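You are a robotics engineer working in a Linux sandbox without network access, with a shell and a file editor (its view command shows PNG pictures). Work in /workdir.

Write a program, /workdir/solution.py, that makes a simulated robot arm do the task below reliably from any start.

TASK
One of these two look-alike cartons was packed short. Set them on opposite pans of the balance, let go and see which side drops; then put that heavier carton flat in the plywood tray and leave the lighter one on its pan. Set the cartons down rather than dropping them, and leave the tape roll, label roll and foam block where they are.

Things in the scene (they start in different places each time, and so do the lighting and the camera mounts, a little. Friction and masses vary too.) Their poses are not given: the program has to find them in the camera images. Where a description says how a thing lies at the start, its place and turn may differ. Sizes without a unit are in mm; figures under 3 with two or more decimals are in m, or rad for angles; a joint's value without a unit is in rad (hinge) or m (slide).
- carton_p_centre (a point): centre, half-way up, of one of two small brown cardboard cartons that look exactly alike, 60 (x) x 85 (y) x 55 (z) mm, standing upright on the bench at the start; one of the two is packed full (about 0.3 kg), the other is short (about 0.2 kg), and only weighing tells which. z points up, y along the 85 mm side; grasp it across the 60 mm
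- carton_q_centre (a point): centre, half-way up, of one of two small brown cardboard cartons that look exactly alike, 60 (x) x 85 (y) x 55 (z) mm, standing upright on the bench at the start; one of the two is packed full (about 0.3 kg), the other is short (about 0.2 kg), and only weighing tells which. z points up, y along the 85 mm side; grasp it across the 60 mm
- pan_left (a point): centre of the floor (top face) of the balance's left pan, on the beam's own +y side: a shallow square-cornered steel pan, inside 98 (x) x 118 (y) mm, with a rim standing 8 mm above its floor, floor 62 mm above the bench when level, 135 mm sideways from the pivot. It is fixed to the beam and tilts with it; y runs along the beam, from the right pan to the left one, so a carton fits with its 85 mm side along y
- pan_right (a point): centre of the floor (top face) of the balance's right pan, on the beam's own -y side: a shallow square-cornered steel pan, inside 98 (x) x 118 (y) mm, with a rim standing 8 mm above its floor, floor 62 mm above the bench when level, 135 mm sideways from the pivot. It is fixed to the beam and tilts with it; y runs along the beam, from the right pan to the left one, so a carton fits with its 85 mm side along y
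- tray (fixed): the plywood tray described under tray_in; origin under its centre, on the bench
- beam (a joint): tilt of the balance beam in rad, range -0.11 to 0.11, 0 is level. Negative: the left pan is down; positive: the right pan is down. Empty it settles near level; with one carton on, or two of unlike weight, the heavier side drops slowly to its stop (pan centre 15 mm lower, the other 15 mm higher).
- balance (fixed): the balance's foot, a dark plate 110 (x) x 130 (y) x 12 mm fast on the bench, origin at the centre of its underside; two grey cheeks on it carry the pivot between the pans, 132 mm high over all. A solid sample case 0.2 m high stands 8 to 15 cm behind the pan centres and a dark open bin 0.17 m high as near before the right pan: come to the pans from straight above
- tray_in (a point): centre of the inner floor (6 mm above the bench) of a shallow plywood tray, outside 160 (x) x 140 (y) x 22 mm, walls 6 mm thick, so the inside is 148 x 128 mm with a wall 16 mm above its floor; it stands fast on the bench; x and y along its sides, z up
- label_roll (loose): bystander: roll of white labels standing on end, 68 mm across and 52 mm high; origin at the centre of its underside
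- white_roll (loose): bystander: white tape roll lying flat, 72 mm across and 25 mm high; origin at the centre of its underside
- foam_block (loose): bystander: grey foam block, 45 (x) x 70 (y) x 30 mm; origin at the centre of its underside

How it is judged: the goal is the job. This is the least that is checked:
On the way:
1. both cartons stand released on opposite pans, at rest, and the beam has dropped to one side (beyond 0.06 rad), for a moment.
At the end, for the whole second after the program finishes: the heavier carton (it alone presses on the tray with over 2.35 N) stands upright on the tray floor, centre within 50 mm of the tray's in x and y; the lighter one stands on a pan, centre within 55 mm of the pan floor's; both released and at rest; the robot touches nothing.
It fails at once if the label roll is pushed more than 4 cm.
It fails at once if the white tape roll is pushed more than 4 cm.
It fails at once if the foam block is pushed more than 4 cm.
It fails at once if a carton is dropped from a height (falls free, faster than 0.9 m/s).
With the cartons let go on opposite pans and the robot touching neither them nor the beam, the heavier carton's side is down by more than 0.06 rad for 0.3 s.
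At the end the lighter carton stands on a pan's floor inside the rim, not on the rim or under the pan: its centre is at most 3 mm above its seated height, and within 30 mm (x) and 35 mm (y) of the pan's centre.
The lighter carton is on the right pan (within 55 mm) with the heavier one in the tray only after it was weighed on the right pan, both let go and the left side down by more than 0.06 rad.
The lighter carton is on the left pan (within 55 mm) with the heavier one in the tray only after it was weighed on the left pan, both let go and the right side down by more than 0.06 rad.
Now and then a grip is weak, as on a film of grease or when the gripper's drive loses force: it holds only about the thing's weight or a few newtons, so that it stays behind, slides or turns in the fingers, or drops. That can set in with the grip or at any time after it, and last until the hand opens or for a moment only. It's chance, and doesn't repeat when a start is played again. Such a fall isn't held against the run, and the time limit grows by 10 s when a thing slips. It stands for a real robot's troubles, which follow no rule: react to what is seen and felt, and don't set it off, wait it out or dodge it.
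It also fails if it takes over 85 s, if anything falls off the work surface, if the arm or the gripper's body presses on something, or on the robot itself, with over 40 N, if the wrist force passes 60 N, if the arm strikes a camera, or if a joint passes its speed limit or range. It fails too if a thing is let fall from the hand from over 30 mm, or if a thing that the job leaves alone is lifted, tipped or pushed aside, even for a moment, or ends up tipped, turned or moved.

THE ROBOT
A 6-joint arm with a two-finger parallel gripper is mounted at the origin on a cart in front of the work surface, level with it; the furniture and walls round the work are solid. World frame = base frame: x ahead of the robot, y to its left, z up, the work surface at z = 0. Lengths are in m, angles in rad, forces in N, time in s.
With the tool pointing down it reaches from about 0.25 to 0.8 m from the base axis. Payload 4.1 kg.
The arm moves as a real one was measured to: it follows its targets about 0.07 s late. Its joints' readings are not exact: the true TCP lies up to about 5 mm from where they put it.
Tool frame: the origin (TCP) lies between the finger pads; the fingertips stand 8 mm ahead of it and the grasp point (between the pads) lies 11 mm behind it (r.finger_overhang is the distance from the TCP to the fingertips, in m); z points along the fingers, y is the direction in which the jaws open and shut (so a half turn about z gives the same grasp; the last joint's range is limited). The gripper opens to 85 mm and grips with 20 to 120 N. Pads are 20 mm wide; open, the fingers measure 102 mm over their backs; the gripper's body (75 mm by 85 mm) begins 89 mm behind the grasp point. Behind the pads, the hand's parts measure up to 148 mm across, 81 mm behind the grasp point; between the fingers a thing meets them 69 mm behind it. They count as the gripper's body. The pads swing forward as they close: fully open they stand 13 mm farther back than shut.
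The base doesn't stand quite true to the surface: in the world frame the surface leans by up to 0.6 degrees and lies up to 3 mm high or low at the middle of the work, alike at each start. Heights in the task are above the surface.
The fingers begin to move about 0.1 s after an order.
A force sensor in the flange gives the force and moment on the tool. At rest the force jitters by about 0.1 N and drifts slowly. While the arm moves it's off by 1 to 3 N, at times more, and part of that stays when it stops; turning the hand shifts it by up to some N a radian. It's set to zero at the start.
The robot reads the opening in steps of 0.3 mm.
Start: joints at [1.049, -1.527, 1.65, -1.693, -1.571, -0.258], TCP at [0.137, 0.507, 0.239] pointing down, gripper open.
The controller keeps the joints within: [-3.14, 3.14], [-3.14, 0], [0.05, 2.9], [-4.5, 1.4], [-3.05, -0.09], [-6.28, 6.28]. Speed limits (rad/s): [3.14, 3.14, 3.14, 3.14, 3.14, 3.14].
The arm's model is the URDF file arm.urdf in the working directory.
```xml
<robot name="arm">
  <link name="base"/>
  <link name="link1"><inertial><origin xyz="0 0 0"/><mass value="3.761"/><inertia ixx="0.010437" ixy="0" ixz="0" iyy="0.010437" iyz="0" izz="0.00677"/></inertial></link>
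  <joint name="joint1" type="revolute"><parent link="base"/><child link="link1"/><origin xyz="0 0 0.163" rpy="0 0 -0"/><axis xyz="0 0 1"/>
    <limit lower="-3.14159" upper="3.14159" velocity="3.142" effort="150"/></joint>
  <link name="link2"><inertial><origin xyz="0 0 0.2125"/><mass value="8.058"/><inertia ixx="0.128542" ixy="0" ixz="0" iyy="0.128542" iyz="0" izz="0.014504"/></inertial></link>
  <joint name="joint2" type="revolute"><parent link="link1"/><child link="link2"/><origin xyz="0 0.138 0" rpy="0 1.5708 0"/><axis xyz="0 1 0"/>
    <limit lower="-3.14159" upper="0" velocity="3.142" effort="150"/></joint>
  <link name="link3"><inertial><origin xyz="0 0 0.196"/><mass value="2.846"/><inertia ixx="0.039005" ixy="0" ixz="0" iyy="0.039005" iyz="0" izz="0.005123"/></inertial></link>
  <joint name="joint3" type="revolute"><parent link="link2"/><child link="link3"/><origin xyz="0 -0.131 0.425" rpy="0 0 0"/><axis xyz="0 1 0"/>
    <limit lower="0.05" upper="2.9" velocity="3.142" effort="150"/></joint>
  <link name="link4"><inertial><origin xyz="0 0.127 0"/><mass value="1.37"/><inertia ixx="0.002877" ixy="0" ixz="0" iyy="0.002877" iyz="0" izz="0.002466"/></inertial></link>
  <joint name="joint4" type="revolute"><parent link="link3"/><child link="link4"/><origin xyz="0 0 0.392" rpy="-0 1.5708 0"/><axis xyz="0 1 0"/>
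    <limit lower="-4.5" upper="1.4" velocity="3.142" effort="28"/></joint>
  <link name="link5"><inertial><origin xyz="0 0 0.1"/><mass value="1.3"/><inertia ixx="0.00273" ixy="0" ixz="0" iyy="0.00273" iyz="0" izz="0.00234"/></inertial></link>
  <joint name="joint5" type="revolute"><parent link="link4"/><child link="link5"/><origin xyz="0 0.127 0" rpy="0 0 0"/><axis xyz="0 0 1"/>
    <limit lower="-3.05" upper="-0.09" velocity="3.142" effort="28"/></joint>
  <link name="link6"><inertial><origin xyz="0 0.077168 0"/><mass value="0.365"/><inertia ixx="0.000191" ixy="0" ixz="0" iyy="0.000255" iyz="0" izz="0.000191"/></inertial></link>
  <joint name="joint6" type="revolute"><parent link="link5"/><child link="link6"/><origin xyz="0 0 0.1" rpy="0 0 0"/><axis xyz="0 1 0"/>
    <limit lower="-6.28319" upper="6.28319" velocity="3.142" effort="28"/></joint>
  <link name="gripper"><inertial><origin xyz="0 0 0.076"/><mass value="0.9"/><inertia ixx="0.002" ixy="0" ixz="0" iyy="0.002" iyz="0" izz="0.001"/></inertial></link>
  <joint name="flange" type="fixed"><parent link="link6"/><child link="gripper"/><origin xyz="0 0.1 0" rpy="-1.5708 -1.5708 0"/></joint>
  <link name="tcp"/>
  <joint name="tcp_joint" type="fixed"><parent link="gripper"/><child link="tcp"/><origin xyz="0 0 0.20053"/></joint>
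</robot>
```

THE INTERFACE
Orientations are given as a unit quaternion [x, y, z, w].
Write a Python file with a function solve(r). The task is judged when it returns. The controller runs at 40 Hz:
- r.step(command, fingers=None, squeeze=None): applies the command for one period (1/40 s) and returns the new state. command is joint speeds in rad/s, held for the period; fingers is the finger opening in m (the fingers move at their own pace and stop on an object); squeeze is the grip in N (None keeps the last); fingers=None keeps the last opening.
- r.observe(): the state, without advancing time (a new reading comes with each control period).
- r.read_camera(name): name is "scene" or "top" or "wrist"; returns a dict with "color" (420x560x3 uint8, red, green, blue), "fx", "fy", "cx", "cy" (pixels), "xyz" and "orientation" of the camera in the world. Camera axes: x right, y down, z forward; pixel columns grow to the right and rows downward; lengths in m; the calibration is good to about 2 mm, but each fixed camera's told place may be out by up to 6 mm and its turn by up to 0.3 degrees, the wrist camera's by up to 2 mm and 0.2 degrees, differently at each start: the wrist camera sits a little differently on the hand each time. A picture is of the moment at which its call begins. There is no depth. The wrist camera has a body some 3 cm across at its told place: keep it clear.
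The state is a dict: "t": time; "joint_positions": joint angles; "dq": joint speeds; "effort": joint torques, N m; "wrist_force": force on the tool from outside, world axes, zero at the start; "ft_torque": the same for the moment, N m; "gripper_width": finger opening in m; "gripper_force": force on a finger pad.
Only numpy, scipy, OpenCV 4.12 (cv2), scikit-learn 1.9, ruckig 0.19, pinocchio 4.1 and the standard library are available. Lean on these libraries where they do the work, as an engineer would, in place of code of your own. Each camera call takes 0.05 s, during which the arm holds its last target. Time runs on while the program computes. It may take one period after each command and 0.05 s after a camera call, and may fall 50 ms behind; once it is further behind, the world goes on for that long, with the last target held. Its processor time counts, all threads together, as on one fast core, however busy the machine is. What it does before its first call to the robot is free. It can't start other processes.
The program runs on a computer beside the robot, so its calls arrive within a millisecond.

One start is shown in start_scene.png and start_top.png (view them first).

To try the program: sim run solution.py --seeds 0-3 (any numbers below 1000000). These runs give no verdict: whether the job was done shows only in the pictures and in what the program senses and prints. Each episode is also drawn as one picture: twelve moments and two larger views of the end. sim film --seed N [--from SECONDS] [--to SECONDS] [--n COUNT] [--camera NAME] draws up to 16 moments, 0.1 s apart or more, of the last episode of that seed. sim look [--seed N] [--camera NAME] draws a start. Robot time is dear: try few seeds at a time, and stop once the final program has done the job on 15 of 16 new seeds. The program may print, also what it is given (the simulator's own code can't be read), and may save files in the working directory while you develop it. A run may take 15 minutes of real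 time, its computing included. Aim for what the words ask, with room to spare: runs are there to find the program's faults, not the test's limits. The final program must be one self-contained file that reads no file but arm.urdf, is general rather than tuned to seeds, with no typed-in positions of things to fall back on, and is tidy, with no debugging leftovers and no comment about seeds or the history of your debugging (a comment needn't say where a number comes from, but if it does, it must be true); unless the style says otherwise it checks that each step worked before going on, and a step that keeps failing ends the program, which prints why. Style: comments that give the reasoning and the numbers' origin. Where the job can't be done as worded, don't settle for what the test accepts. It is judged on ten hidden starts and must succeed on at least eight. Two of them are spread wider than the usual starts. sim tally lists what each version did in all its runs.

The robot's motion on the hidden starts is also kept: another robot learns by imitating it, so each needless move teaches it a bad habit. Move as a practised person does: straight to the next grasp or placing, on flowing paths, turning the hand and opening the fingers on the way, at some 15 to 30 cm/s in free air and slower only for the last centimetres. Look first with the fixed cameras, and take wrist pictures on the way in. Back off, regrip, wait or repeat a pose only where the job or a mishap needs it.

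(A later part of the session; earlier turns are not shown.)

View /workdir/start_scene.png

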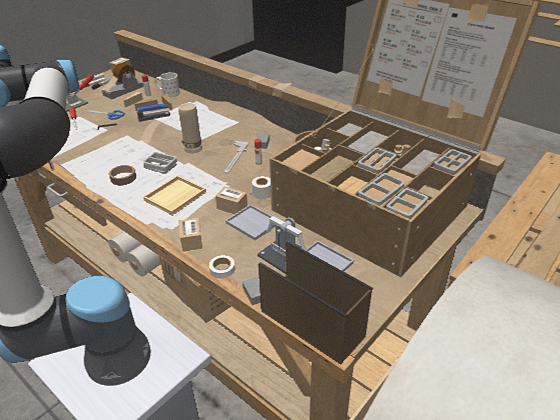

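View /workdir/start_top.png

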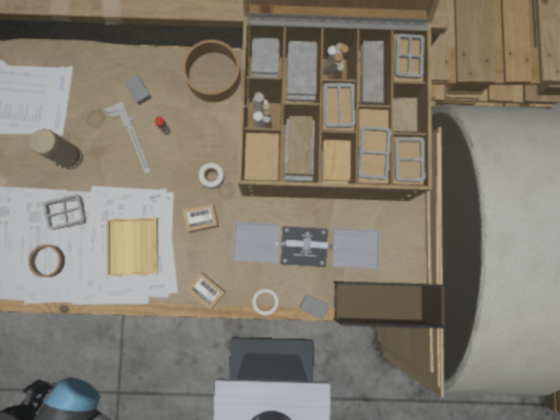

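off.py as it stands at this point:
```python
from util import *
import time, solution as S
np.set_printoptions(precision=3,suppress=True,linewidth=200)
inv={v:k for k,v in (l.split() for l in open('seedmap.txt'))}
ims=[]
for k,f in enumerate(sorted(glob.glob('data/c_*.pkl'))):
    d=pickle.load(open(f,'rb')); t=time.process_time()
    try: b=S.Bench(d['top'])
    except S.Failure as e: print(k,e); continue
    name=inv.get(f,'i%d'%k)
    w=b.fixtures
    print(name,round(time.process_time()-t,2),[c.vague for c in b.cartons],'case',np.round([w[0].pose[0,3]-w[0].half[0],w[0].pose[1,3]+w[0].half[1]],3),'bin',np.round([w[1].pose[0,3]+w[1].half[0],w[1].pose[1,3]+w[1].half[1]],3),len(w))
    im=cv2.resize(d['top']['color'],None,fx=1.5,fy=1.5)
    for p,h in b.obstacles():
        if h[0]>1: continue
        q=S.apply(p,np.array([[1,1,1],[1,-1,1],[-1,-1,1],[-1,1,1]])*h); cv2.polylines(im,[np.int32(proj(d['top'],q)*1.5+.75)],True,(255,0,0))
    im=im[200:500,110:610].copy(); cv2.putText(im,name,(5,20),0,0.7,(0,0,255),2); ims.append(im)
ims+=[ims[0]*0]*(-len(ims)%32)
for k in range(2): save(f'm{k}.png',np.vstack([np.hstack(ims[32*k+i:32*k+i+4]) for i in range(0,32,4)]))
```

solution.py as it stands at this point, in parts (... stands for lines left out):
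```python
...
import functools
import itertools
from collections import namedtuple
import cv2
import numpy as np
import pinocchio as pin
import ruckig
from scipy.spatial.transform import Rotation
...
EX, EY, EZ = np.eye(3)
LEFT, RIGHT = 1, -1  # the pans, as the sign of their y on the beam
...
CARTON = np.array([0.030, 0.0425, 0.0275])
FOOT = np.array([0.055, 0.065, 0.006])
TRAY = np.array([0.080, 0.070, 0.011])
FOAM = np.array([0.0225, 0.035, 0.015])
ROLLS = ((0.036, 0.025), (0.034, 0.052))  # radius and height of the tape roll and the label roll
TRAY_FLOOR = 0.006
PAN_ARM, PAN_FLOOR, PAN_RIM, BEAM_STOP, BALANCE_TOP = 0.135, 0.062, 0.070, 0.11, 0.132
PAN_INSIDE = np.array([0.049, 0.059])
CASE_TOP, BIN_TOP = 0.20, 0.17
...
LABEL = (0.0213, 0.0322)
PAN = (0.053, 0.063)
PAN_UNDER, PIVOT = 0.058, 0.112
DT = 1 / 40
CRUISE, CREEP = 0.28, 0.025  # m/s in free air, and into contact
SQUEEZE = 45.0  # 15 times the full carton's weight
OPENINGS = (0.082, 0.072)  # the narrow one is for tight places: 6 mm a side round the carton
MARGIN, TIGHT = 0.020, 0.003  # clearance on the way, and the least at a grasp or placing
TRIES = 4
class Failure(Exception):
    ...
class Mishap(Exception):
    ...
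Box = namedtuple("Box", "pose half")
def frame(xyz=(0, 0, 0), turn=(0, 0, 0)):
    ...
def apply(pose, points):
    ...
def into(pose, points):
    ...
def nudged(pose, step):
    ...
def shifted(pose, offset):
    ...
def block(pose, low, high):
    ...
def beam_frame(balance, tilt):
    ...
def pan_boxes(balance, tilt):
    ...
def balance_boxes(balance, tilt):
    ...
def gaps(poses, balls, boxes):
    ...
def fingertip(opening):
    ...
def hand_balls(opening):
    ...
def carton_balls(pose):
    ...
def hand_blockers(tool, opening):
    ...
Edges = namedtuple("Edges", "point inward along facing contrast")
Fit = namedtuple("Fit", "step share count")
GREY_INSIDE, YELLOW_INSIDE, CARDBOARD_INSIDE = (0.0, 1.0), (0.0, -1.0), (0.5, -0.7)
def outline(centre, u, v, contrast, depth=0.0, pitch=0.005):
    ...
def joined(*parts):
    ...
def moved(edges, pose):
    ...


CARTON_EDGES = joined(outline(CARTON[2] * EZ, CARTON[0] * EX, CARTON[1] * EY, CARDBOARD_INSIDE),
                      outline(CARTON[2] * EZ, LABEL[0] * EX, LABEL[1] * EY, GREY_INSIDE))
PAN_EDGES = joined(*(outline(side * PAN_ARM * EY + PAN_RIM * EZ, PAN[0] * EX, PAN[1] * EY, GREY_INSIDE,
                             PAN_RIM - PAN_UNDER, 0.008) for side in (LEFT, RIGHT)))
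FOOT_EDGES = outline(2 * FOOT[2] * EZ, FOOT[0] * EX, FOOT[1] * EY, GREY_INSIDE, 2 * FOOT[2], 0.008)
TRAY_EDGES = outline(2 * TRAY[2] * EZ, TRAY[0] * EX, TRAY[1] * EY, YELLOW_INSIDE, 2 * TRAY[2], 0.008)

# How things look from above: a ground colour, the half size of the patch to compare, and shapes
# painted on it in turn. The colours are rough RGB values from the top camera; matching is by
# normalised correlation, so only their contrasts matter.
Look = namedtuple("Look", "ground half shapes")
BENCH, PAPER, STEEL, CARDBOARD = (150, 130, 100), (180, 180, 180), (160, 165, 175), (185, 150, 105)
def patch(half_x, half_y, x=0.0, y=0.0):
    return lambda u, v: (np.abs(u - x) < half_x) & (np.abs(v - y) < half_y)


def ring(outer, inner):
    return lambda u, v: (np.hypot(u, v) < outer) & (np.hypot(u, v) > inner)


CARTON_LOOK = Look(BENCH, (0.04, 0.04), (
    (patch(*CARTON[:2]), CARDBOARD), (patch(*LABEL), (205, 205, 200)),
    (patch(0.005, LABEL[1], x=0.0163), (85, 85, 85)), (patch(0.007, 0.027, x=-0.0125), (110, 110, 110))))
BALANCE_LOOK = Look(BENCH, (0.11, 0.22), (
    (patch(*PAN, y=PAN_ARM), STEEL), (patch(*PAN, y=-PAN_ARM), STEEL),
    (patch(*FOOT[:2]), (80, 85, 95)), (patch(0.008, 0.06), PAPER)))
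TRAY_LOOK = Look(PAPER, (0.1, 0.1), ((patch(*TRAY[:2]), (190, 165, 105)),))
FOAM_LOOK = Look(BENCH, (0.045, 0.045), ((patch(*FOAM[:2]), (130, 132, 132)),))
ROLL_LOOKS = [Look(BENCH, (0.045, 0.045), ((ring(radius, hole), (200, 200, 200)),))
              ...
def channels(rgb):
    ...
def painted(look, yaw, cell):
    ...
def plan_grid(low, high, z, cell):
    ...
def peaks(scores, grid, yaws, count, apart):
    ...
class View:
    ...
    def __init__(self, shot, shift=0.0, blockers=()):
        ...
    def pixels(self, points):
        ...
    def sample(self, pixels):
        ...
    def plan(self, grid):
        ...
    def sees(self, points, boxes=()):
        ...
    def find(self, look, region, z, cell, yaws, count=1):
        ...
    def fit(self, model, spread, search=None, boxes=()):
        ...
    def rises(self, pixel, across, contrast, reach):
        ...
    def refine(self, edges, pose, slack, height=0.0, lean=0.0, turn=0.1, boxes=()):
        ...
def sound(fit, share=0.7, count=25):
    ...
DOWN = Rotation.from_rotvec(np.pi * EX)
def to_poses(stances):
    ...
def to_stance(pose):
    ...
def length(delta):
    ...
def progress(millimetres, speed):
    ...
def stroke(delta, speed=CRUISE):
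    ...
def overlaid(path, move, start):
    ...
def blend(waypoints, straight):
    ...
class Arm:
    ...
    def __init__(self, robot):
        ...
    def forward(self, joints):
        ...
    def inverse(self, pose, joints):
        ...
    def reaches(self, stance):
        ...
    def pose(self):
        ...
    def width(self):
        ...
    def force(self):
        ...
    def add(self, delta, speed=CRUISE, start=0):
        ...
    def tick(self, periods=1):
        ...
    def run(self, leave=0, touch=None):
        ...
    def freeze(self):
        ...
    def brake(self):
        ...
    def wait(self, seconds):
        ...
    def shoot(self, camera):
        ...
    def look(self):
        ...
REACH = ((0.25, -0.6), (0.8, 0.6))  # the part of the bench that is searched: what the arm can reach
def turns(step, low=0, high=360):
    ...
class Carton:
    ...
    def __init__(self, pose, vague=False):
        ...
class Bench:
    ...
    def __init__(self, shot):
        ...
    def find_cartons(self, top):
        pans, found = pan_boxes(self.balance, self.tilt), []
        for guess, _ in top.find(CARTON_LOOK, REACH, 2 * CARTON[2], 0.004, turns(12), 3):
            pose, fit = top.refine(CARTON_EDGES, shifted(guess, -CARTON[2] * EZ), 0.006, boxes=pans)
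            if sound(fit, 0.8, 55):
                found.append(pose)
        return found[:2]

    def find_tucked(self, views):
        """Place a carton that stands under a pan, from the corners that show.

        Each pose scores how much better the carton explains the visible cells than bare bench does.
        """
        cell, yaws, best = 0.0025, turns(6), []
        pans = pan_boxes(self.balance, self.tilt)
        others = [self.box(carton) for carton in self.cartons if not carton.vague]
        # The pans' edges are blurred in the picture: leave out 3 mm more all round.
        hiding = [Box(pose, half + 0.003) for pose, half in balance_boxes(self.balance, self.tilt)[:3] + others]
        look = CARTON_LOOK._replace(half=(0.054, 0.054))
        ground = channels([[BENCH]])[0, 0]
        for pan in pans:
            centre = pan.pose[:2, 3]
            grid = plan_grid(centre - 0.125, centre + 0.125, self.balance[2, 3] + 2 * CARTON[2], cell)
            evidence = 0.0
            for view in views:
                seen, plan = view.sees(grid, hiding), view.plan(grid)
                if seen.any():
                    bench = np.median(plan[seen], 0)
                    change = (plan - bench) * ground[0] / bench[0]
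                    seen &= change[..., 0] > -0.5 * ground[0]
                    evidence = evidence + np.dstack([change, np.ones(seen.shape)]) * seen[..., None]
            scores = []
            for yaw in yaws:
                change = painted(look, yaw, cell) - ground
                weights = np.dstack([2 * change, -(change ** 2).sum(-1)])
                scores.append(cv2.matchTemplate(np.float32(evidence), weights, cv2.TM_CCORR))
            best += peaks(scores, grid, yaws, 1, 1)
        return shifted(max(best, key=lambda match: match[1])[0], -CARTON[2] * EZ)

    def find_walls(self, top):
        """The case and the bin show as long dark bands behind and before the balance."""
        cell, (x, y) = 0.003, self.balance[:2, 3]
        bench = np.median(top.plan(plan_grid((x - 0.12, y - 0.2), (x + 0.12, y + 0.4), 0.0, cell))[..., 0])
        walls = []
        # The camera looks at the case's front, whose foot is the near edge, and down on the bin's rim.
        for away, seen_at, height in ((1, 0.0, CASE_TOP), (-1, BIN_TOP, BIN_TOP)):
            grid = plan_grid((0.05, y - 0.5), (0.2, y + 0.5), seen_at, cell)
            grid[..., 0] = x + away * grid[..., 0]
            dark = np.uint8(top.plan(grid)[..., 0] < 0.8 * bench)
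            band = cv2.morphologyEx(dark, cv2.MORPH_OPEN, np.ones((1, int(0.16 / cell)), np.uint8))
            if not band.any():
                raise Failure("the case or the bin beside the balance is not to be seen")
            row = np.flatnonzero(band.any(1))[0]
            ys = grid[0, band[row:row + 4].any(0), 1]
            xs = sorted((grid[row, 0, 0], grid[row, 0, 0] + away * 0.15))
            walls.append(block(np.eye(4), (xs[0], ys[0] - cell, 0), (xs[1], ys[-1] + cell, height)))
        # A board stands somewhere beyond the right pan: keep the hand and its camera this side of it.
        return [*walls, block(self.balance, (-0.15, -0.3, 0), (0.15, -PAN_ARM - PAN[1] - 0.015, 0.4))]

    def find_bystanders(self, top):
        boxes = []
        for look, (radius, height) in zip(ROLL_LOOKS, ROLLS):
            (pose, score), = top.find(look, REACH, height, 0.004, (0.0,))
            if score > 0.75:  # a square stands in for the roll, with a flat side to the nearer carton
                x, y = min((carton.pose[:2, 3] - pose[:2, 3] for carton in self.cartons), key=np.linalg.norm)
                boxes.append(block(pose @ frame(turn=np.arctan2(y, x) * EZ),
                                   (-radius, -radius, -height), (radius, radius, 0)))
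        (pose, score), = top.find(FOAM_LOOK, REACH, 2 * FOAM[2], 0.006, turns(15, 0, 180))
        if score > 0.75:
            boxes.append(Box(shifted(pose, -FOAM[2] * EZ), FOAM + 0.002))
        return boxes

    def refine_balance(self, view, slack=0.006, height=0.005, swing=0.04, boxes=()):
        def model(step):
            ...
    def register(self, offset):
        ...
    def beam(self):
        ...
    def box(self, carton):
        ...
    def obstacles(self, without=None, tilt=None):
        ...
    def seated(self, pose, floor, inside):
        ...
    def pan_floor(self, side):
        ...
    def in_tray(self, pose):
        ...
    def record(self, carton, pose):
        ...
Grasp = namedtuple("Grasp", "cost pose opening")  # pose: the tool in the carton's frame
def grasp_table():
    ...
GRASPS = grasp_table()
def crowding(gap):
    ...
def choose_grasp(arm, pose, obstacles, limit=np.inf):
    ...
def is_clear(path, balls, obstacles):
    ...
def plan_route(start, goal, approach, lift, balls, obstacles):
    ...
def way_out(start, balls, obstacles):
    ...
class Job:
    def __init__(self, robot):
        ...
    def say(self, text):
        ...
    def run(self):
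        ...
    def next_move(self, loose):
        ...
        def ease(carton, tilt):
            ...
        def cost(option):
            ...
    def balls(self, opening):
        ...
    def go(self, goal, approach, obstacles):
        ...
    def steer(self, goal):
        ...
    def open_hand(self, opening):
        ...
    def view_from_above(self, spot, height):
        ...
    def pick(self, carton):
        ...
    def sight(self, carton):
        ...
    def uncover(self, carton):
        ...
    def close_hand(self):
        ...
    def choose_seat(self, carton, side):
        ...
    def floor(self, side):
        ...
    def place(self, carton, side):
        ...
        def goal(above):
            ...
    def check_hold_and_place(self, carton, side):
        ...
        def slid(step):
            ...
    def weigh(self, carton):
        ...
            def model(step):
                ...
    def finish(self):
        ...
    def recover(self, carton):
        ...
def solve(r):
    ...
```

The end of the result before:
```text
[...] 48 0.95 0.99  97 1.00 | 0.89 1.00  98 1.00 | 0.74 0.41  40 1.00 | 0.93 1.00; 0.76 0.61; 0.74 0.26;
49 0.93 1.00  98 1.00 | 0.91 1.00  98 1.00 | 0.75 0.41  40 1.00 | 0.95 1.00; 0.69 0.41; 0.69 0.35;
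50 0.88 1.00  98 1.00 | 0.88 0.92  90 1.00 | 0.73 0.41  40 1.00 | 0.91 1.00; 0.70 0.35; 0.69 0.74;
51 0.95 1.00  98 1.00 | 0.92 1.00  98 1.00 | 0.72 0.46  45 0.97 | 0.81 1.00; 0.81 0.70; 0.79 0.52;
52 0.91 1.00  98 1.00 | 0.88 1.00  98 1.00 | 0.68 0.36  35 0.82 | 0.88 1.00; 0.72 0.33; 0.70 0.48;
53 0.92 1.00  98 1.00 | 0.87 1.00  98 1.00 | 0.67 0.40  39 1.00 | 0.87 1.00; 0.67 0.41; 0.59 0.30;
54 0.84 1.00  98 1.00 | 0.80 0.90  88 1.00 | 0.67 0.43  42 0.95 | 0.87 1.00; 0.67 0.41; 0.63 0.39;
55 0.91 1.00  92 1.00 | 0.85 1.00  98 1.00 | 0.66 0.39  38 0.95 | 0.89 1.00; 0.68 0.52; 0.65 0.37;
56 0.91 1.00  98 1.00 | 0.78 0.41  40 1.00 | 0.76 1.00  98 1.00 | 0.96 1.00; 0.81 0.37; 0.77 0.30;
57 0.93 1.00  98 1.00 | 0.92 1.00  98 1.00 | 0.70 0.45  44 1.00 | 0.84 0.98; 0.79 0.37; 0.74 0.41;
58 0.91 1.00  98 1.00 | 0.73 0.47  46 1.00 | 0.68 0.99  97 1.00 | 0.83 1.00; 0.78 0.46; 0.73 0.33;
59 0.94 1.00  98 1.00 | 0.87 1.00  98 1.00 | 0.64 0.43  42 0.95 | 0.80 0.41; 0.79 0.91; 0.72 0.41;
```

```bash
cd /workdir; python3 - <<'E'
s=open('solution.py').read()
def rep(a,b):
    global s
    assert s.count(a)==1,a
    s=s.replace(a,b)
rep("CARTON_LOOK = Look(BENCH, (0.04, 0.04), (","CARTON_LOOK = Look(BENCH, (0.03, 0.03), (")
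rep('''turns(12), 3):
            pose, fit = top.refine(CARTON_EDGES, shifted(guess, -CARTON[2] * EZ), 0.006, boxes=pans)
            if sound(fit, 0.8, 55):
                found.append(pose)
        return found[:2]
''','''turns(15), 6):
            pose, fit = top.refine(CARTON_EDGES, shifted(guess, -CARTON[2] * EZ), 0.006, turn=0.13, boxes=pans)
            if sound(fit, 0.65, 55):  # a white roll fits the label's outline, but not the carton's too
                found.append(pose)
                if len(found) == 2:
                    break
        return found
''')
rep("grid = plan_grid((0.05, y - 0.5), (0.2, y + 0.5), seen_at, cell)","grid = plan_grid((0.05, min(y - 0.3, y), (0.2, y + 0.5), seen_at, cell)")
rep("(0.05, min(y - 0.3, y), (0.2","(0.05, y - 0.3), (0.2")
rep('''        (pose, score), = top.find(FOAM_LOOK, REACH, 2 * FOAM[2], 0.006, turns(15, 0, 180))
        if score > 0.75:
            boxes.append(Box(shifted(pose, -FOAM[2] * EZ), FOAM + 0.002))
''','''        for guess, _ in top.find(FOAM_LOOK, REACH, 2 * FOAM[2], 0.006, turns(15, 0, 180), 3):
            pose, fit = top.refine(FOAM_EDGES, shifted(guess, -FOAM[2] * EZ), 0.006)
            if sound(fit, 0.85):
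                return [*boxes, Box(pose, FOAM)]
''')
rep("TRAY_EDGES =","FOAM_EDGES = outline(FOAM[2] * EZ, FOAM[0] * EX, FOAM[1] * EY, GREY_INSIDE, 2 * FOAM[2])\nTRAY_EDGES =")
a=s.index("        cell, yaws, best = 0.0025"); b=s.index("    def find_walls")
s=s[:a]+'''        cell, yaws, ground = 0.0025, turns(6), channels([[BENCH]])[0, 0]
        other, = (self.box(carton) for carton in self.cartons if not carton.vague)
        # Edges are blurred in the picture: leave out 3 mm more all round what is in the way.
        hiding = [Box(pose, half + 0.003) for pose, half in [*balance_boxes(self.balance, self.tilt), other]]
        centre = self.pan_floor(LEFT)[:2, 3]
        grid = plan_grid(centre - 0.125, centre + 0.125, self.balance[2, 3] + 2 * CARTON[2], cell)
        evidence = np.zeros(grid.shape, np.float32)
        for view in views:
            seen, plan = view.sees(grid, hiding), view.plan(grid)
            bench = np.median(plan[seen], 0)
            change = (plan - bench) * ground[0] / bench[0]
            evidence += np.dstack([change, np.ones(seen.shape)]) * seen[..., None]
        scores = []
        for yaw in yaws:
            change = painted(CARTON_LOOK._replace(half=(0.054, 0.054)), yaw, cell) - ground
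            scores.append(cv2.matchTemplate(evidence, np.dstack([2 * change, -(change ** 2).sum(-1)]), cv2.TM_CCORR))
        (pose, score), = peaks(scores, grid, yaws, 1, 1)
        print("DBG tucked",score)
        return shifted(pose, -CARTON[2] * EZ)

'''+s[b:]
rep('''            grid[..., 0] = x + away * grid[..., 0]
            dark = np.uint8(top.plan(grid)[..., 0] < 0.8 * bench)
            band = cv2.morphologyEx(dark, cv2.MORPH_OPEN, np.ones((1, int(0.16 / cell)), np.uint8))
''','''            grid[..., 0] = x + away * grid[..., 0]
            dark = np.uint8(top.plan(grid)[..., 0] < 0.8 * bench)
            band = cv2.morphologyEx(dark, cv2.MORPH_OPEN, np.ones((1, 2 * int(0.08 / cell) + 1), np.uint8),
                                    borderValue=0)
''')
rep("grid = plan_grid((0.05, y - 0.3), (0.2, y + 0.5), seen_at, cell)","grid = plan_grid((0.05, y - 0.45), (0.2, y + 0.45), seen_at, cell)")
rep('''            if not band.any():
                raise''','''            band[~band[:, np.abs(grid[0, :, 1] - y + 0.1) < 0.15].any(1)] = 0
            if not band.any():
                raise''')
open('solution.py','w').write(s)
E
python3 off.py
```

```text
i0 1.21 [False, False] case [0.661 0.118] bin [ 0.429 -0.134] 6
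i1 0.95 [False, False] case [0.67  0.112] bin [ 0.435 -0.14 ] 6
i2 0.91 [False, False] case [0.665 0.105] bin [ 0.433 -0.147] 6
i3 0.88 [False, False] case [0.669 0.108] bin [ 0.434 -0.138] 6
i4 0.92 [False, False] case [0.66  0.112] bin [ 0.428 -0.134] 6
i5 0.9 [False, False] case [0.666 0.111] bin [ 0.431 -0.144] 6
i6 0.98 [False, False] case [0.665 0.109] bin [ 0.43  -0.137] 6
i7 0.99 [False, False] case [0.665 0.109] bin [ 0.433 -0.14 ] 6
i8 0.98 [False, False] case [0.671 0.11 ] bin [ 0.436 -0.139] 6
i9 0.98 [False, False] case [0.667 0.106] bin [ 0.432 -0.143] 6
i10 0.95 [False, False] case [0.659 0.11 ] bin [ 0.424 -0.142] 6
i11 1.06 [False, False] case [0.667 0.111] bin [ 0.432 -0.138] 6
i12 1.03 [False, False] case [0.664 0.114] bin [ 0.429 -0.135] 6
i13 1.12 [False, False] case [0.664 0.115] bin [ 0.432 -0.134] 6
i14 1.14 [False, False] case [0.677 0.115] bin [ 0.439 -0.14 ] 6
i15 1.08 [False, False] case [0.665 0.113] bin [ 0.433 -0.139] 6
i16 0.93 [False, False] case [0.66  0.103] bin [ 0.425 -0.146] 6
i17 1.01 [False, False] case [0.668 0.114] bin [ 0.433 -0.135] 6
i18 1.06 [False, False] case [0.661 0.112] bin [ 0.426 -0.137] 6
i19 1.12 [False, False] case [0.669 0.116] bin [ 0.437 -0.133] 6
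i20 1.11 [False, False] case [0.664 0.1  ] bin [ 0.429 -0.146] 6
i21 1.15 [False, False] case [0.672 0.118] bin [ 0.437 -0.137] 6
i22 1.06 [False, False] case [0.665 0.106] bin [ 0.43  -0.146] 6
i23 0.96 [False, False] case [0.666 0.104] bin [ 0.428 -0.145] 6
24 0.81 [False, False] case [0.662 0.117] bin [ 0.43  -0.135] 6
26 0.62 [False, False] case [0.657 0.113] bin [ 0.425 -0.136] 6
27 1.07 [False, False] case [0.669 0.111] bin [ 0.437 -0.141] 6
25 0.61 [False, False] case [0.658 0.105] bin [ 0.426 -0.141] 6
29 0.9 [False, False] case [0.663 0.111] bin [ 0.431 -0.138] 6
28 1.04 [False, False] case [0.665 0.115] bin [ 0.43  -0.134] 5
DBG tucked 40096.812
30 1.55 [False, True] case [0.659 0.107] bin [ 0.427 -0.142] 6
31 1.04 [False, False] case [0.67 0.11] bin [ 0.435 -0.136] 6
34 1.07 [False, False] case [0.664 0.104] bin [ 0.429 -0.145] 6
33 1.03 [False, False] case [0.665 0.109] bin [ 0.43  -0.143] 6
35 1.05 [False, False] case [0.664 0.111] bin [ 0.429 -0.141] 5
32 1.13 [False, False] case [0.665 0.121] bin [ 0.433 -0.128] 6
37 1.05 [False, False] case [0.67  0.111] bin [ 0.435 -0.138] 6
DBG tucked 155521.25
38 1.34 [False, True] case [0.669 0.114] bin [ 0.434 -0.138] 6
36 1.05 [False, False] case [0.664 0.105] bin [ 0.429 -0.144] 6
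39 1.16 [False, False] case [0.669 0.106] bin [ 0.434 -0.146] 5
40 1.16 [False, False] case [0.657 0.104] bin [ 0.425 -0.148] 6
DBG tucked 73086.22
41 1.35 [False, True] case [0.662 0.113] bin [ 0.427 -0.139] 6
42 1.06 [False, False] case [0.668 0.106] bin [ 0.433 -0.146] 6
43 1.12 [False, False] case [0.666 0.114] bin [ 0.434 -0.135] 6
45 1.08 [False, False] case [0.672 0.104] bin [ 0.437 -0.145] 6
44 1.05 [False, False] case [0.67  0.111] bin [ 0.435 -0.138] 6
47 1.03 [False, False] case [0.67  0.115] bin [ 0.435 -0.137] 6
46 1.01 [False, False] case [0.667 0.108] bin [ 0.432 -0.138] 6
48 1.04 [False, False] case [0.671 0.104] bin [ 0.436 -0.142] 6
49 1.03 [False, False] case [0.667 0.11 ] bin [ 0.432 -0.136] 6
50 1.03 [False, False] case [0.657 0.106] bin [ 0.425 -0.143] 6
51 1.03 [False, False] case [0.665 0.112] bin [ 0.43  -0.137] 5
52 1.05 [False, False] case [0.67 0.1 ] bin [ 0.435 -0.146] 6
53 1.05 [False, False] case [0.665 0.106] bin [ 0.433 -0.146] 6
54 1.07 [False, False] case [0.671 0.107] bin [ 0.436 -0.142] 6
55 1.11 [False, False] case [0.657 0.107] bin [ 0.425 -0.136] 6
56 0.99 [False, False] case [0.672 0.104] bin [ 0.437 -0.142] 6
57 0.98 [False, False] case [0.666 0.11 ] bin [ 0.431 -0.139] 6
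58 1.0 [False, False] case [0.667 0.105] bin [ 0.435 -0.141] 6
59 1.01 [False, False] case [0.666 0.104] bin [ 0.431 -0.145] 6
```

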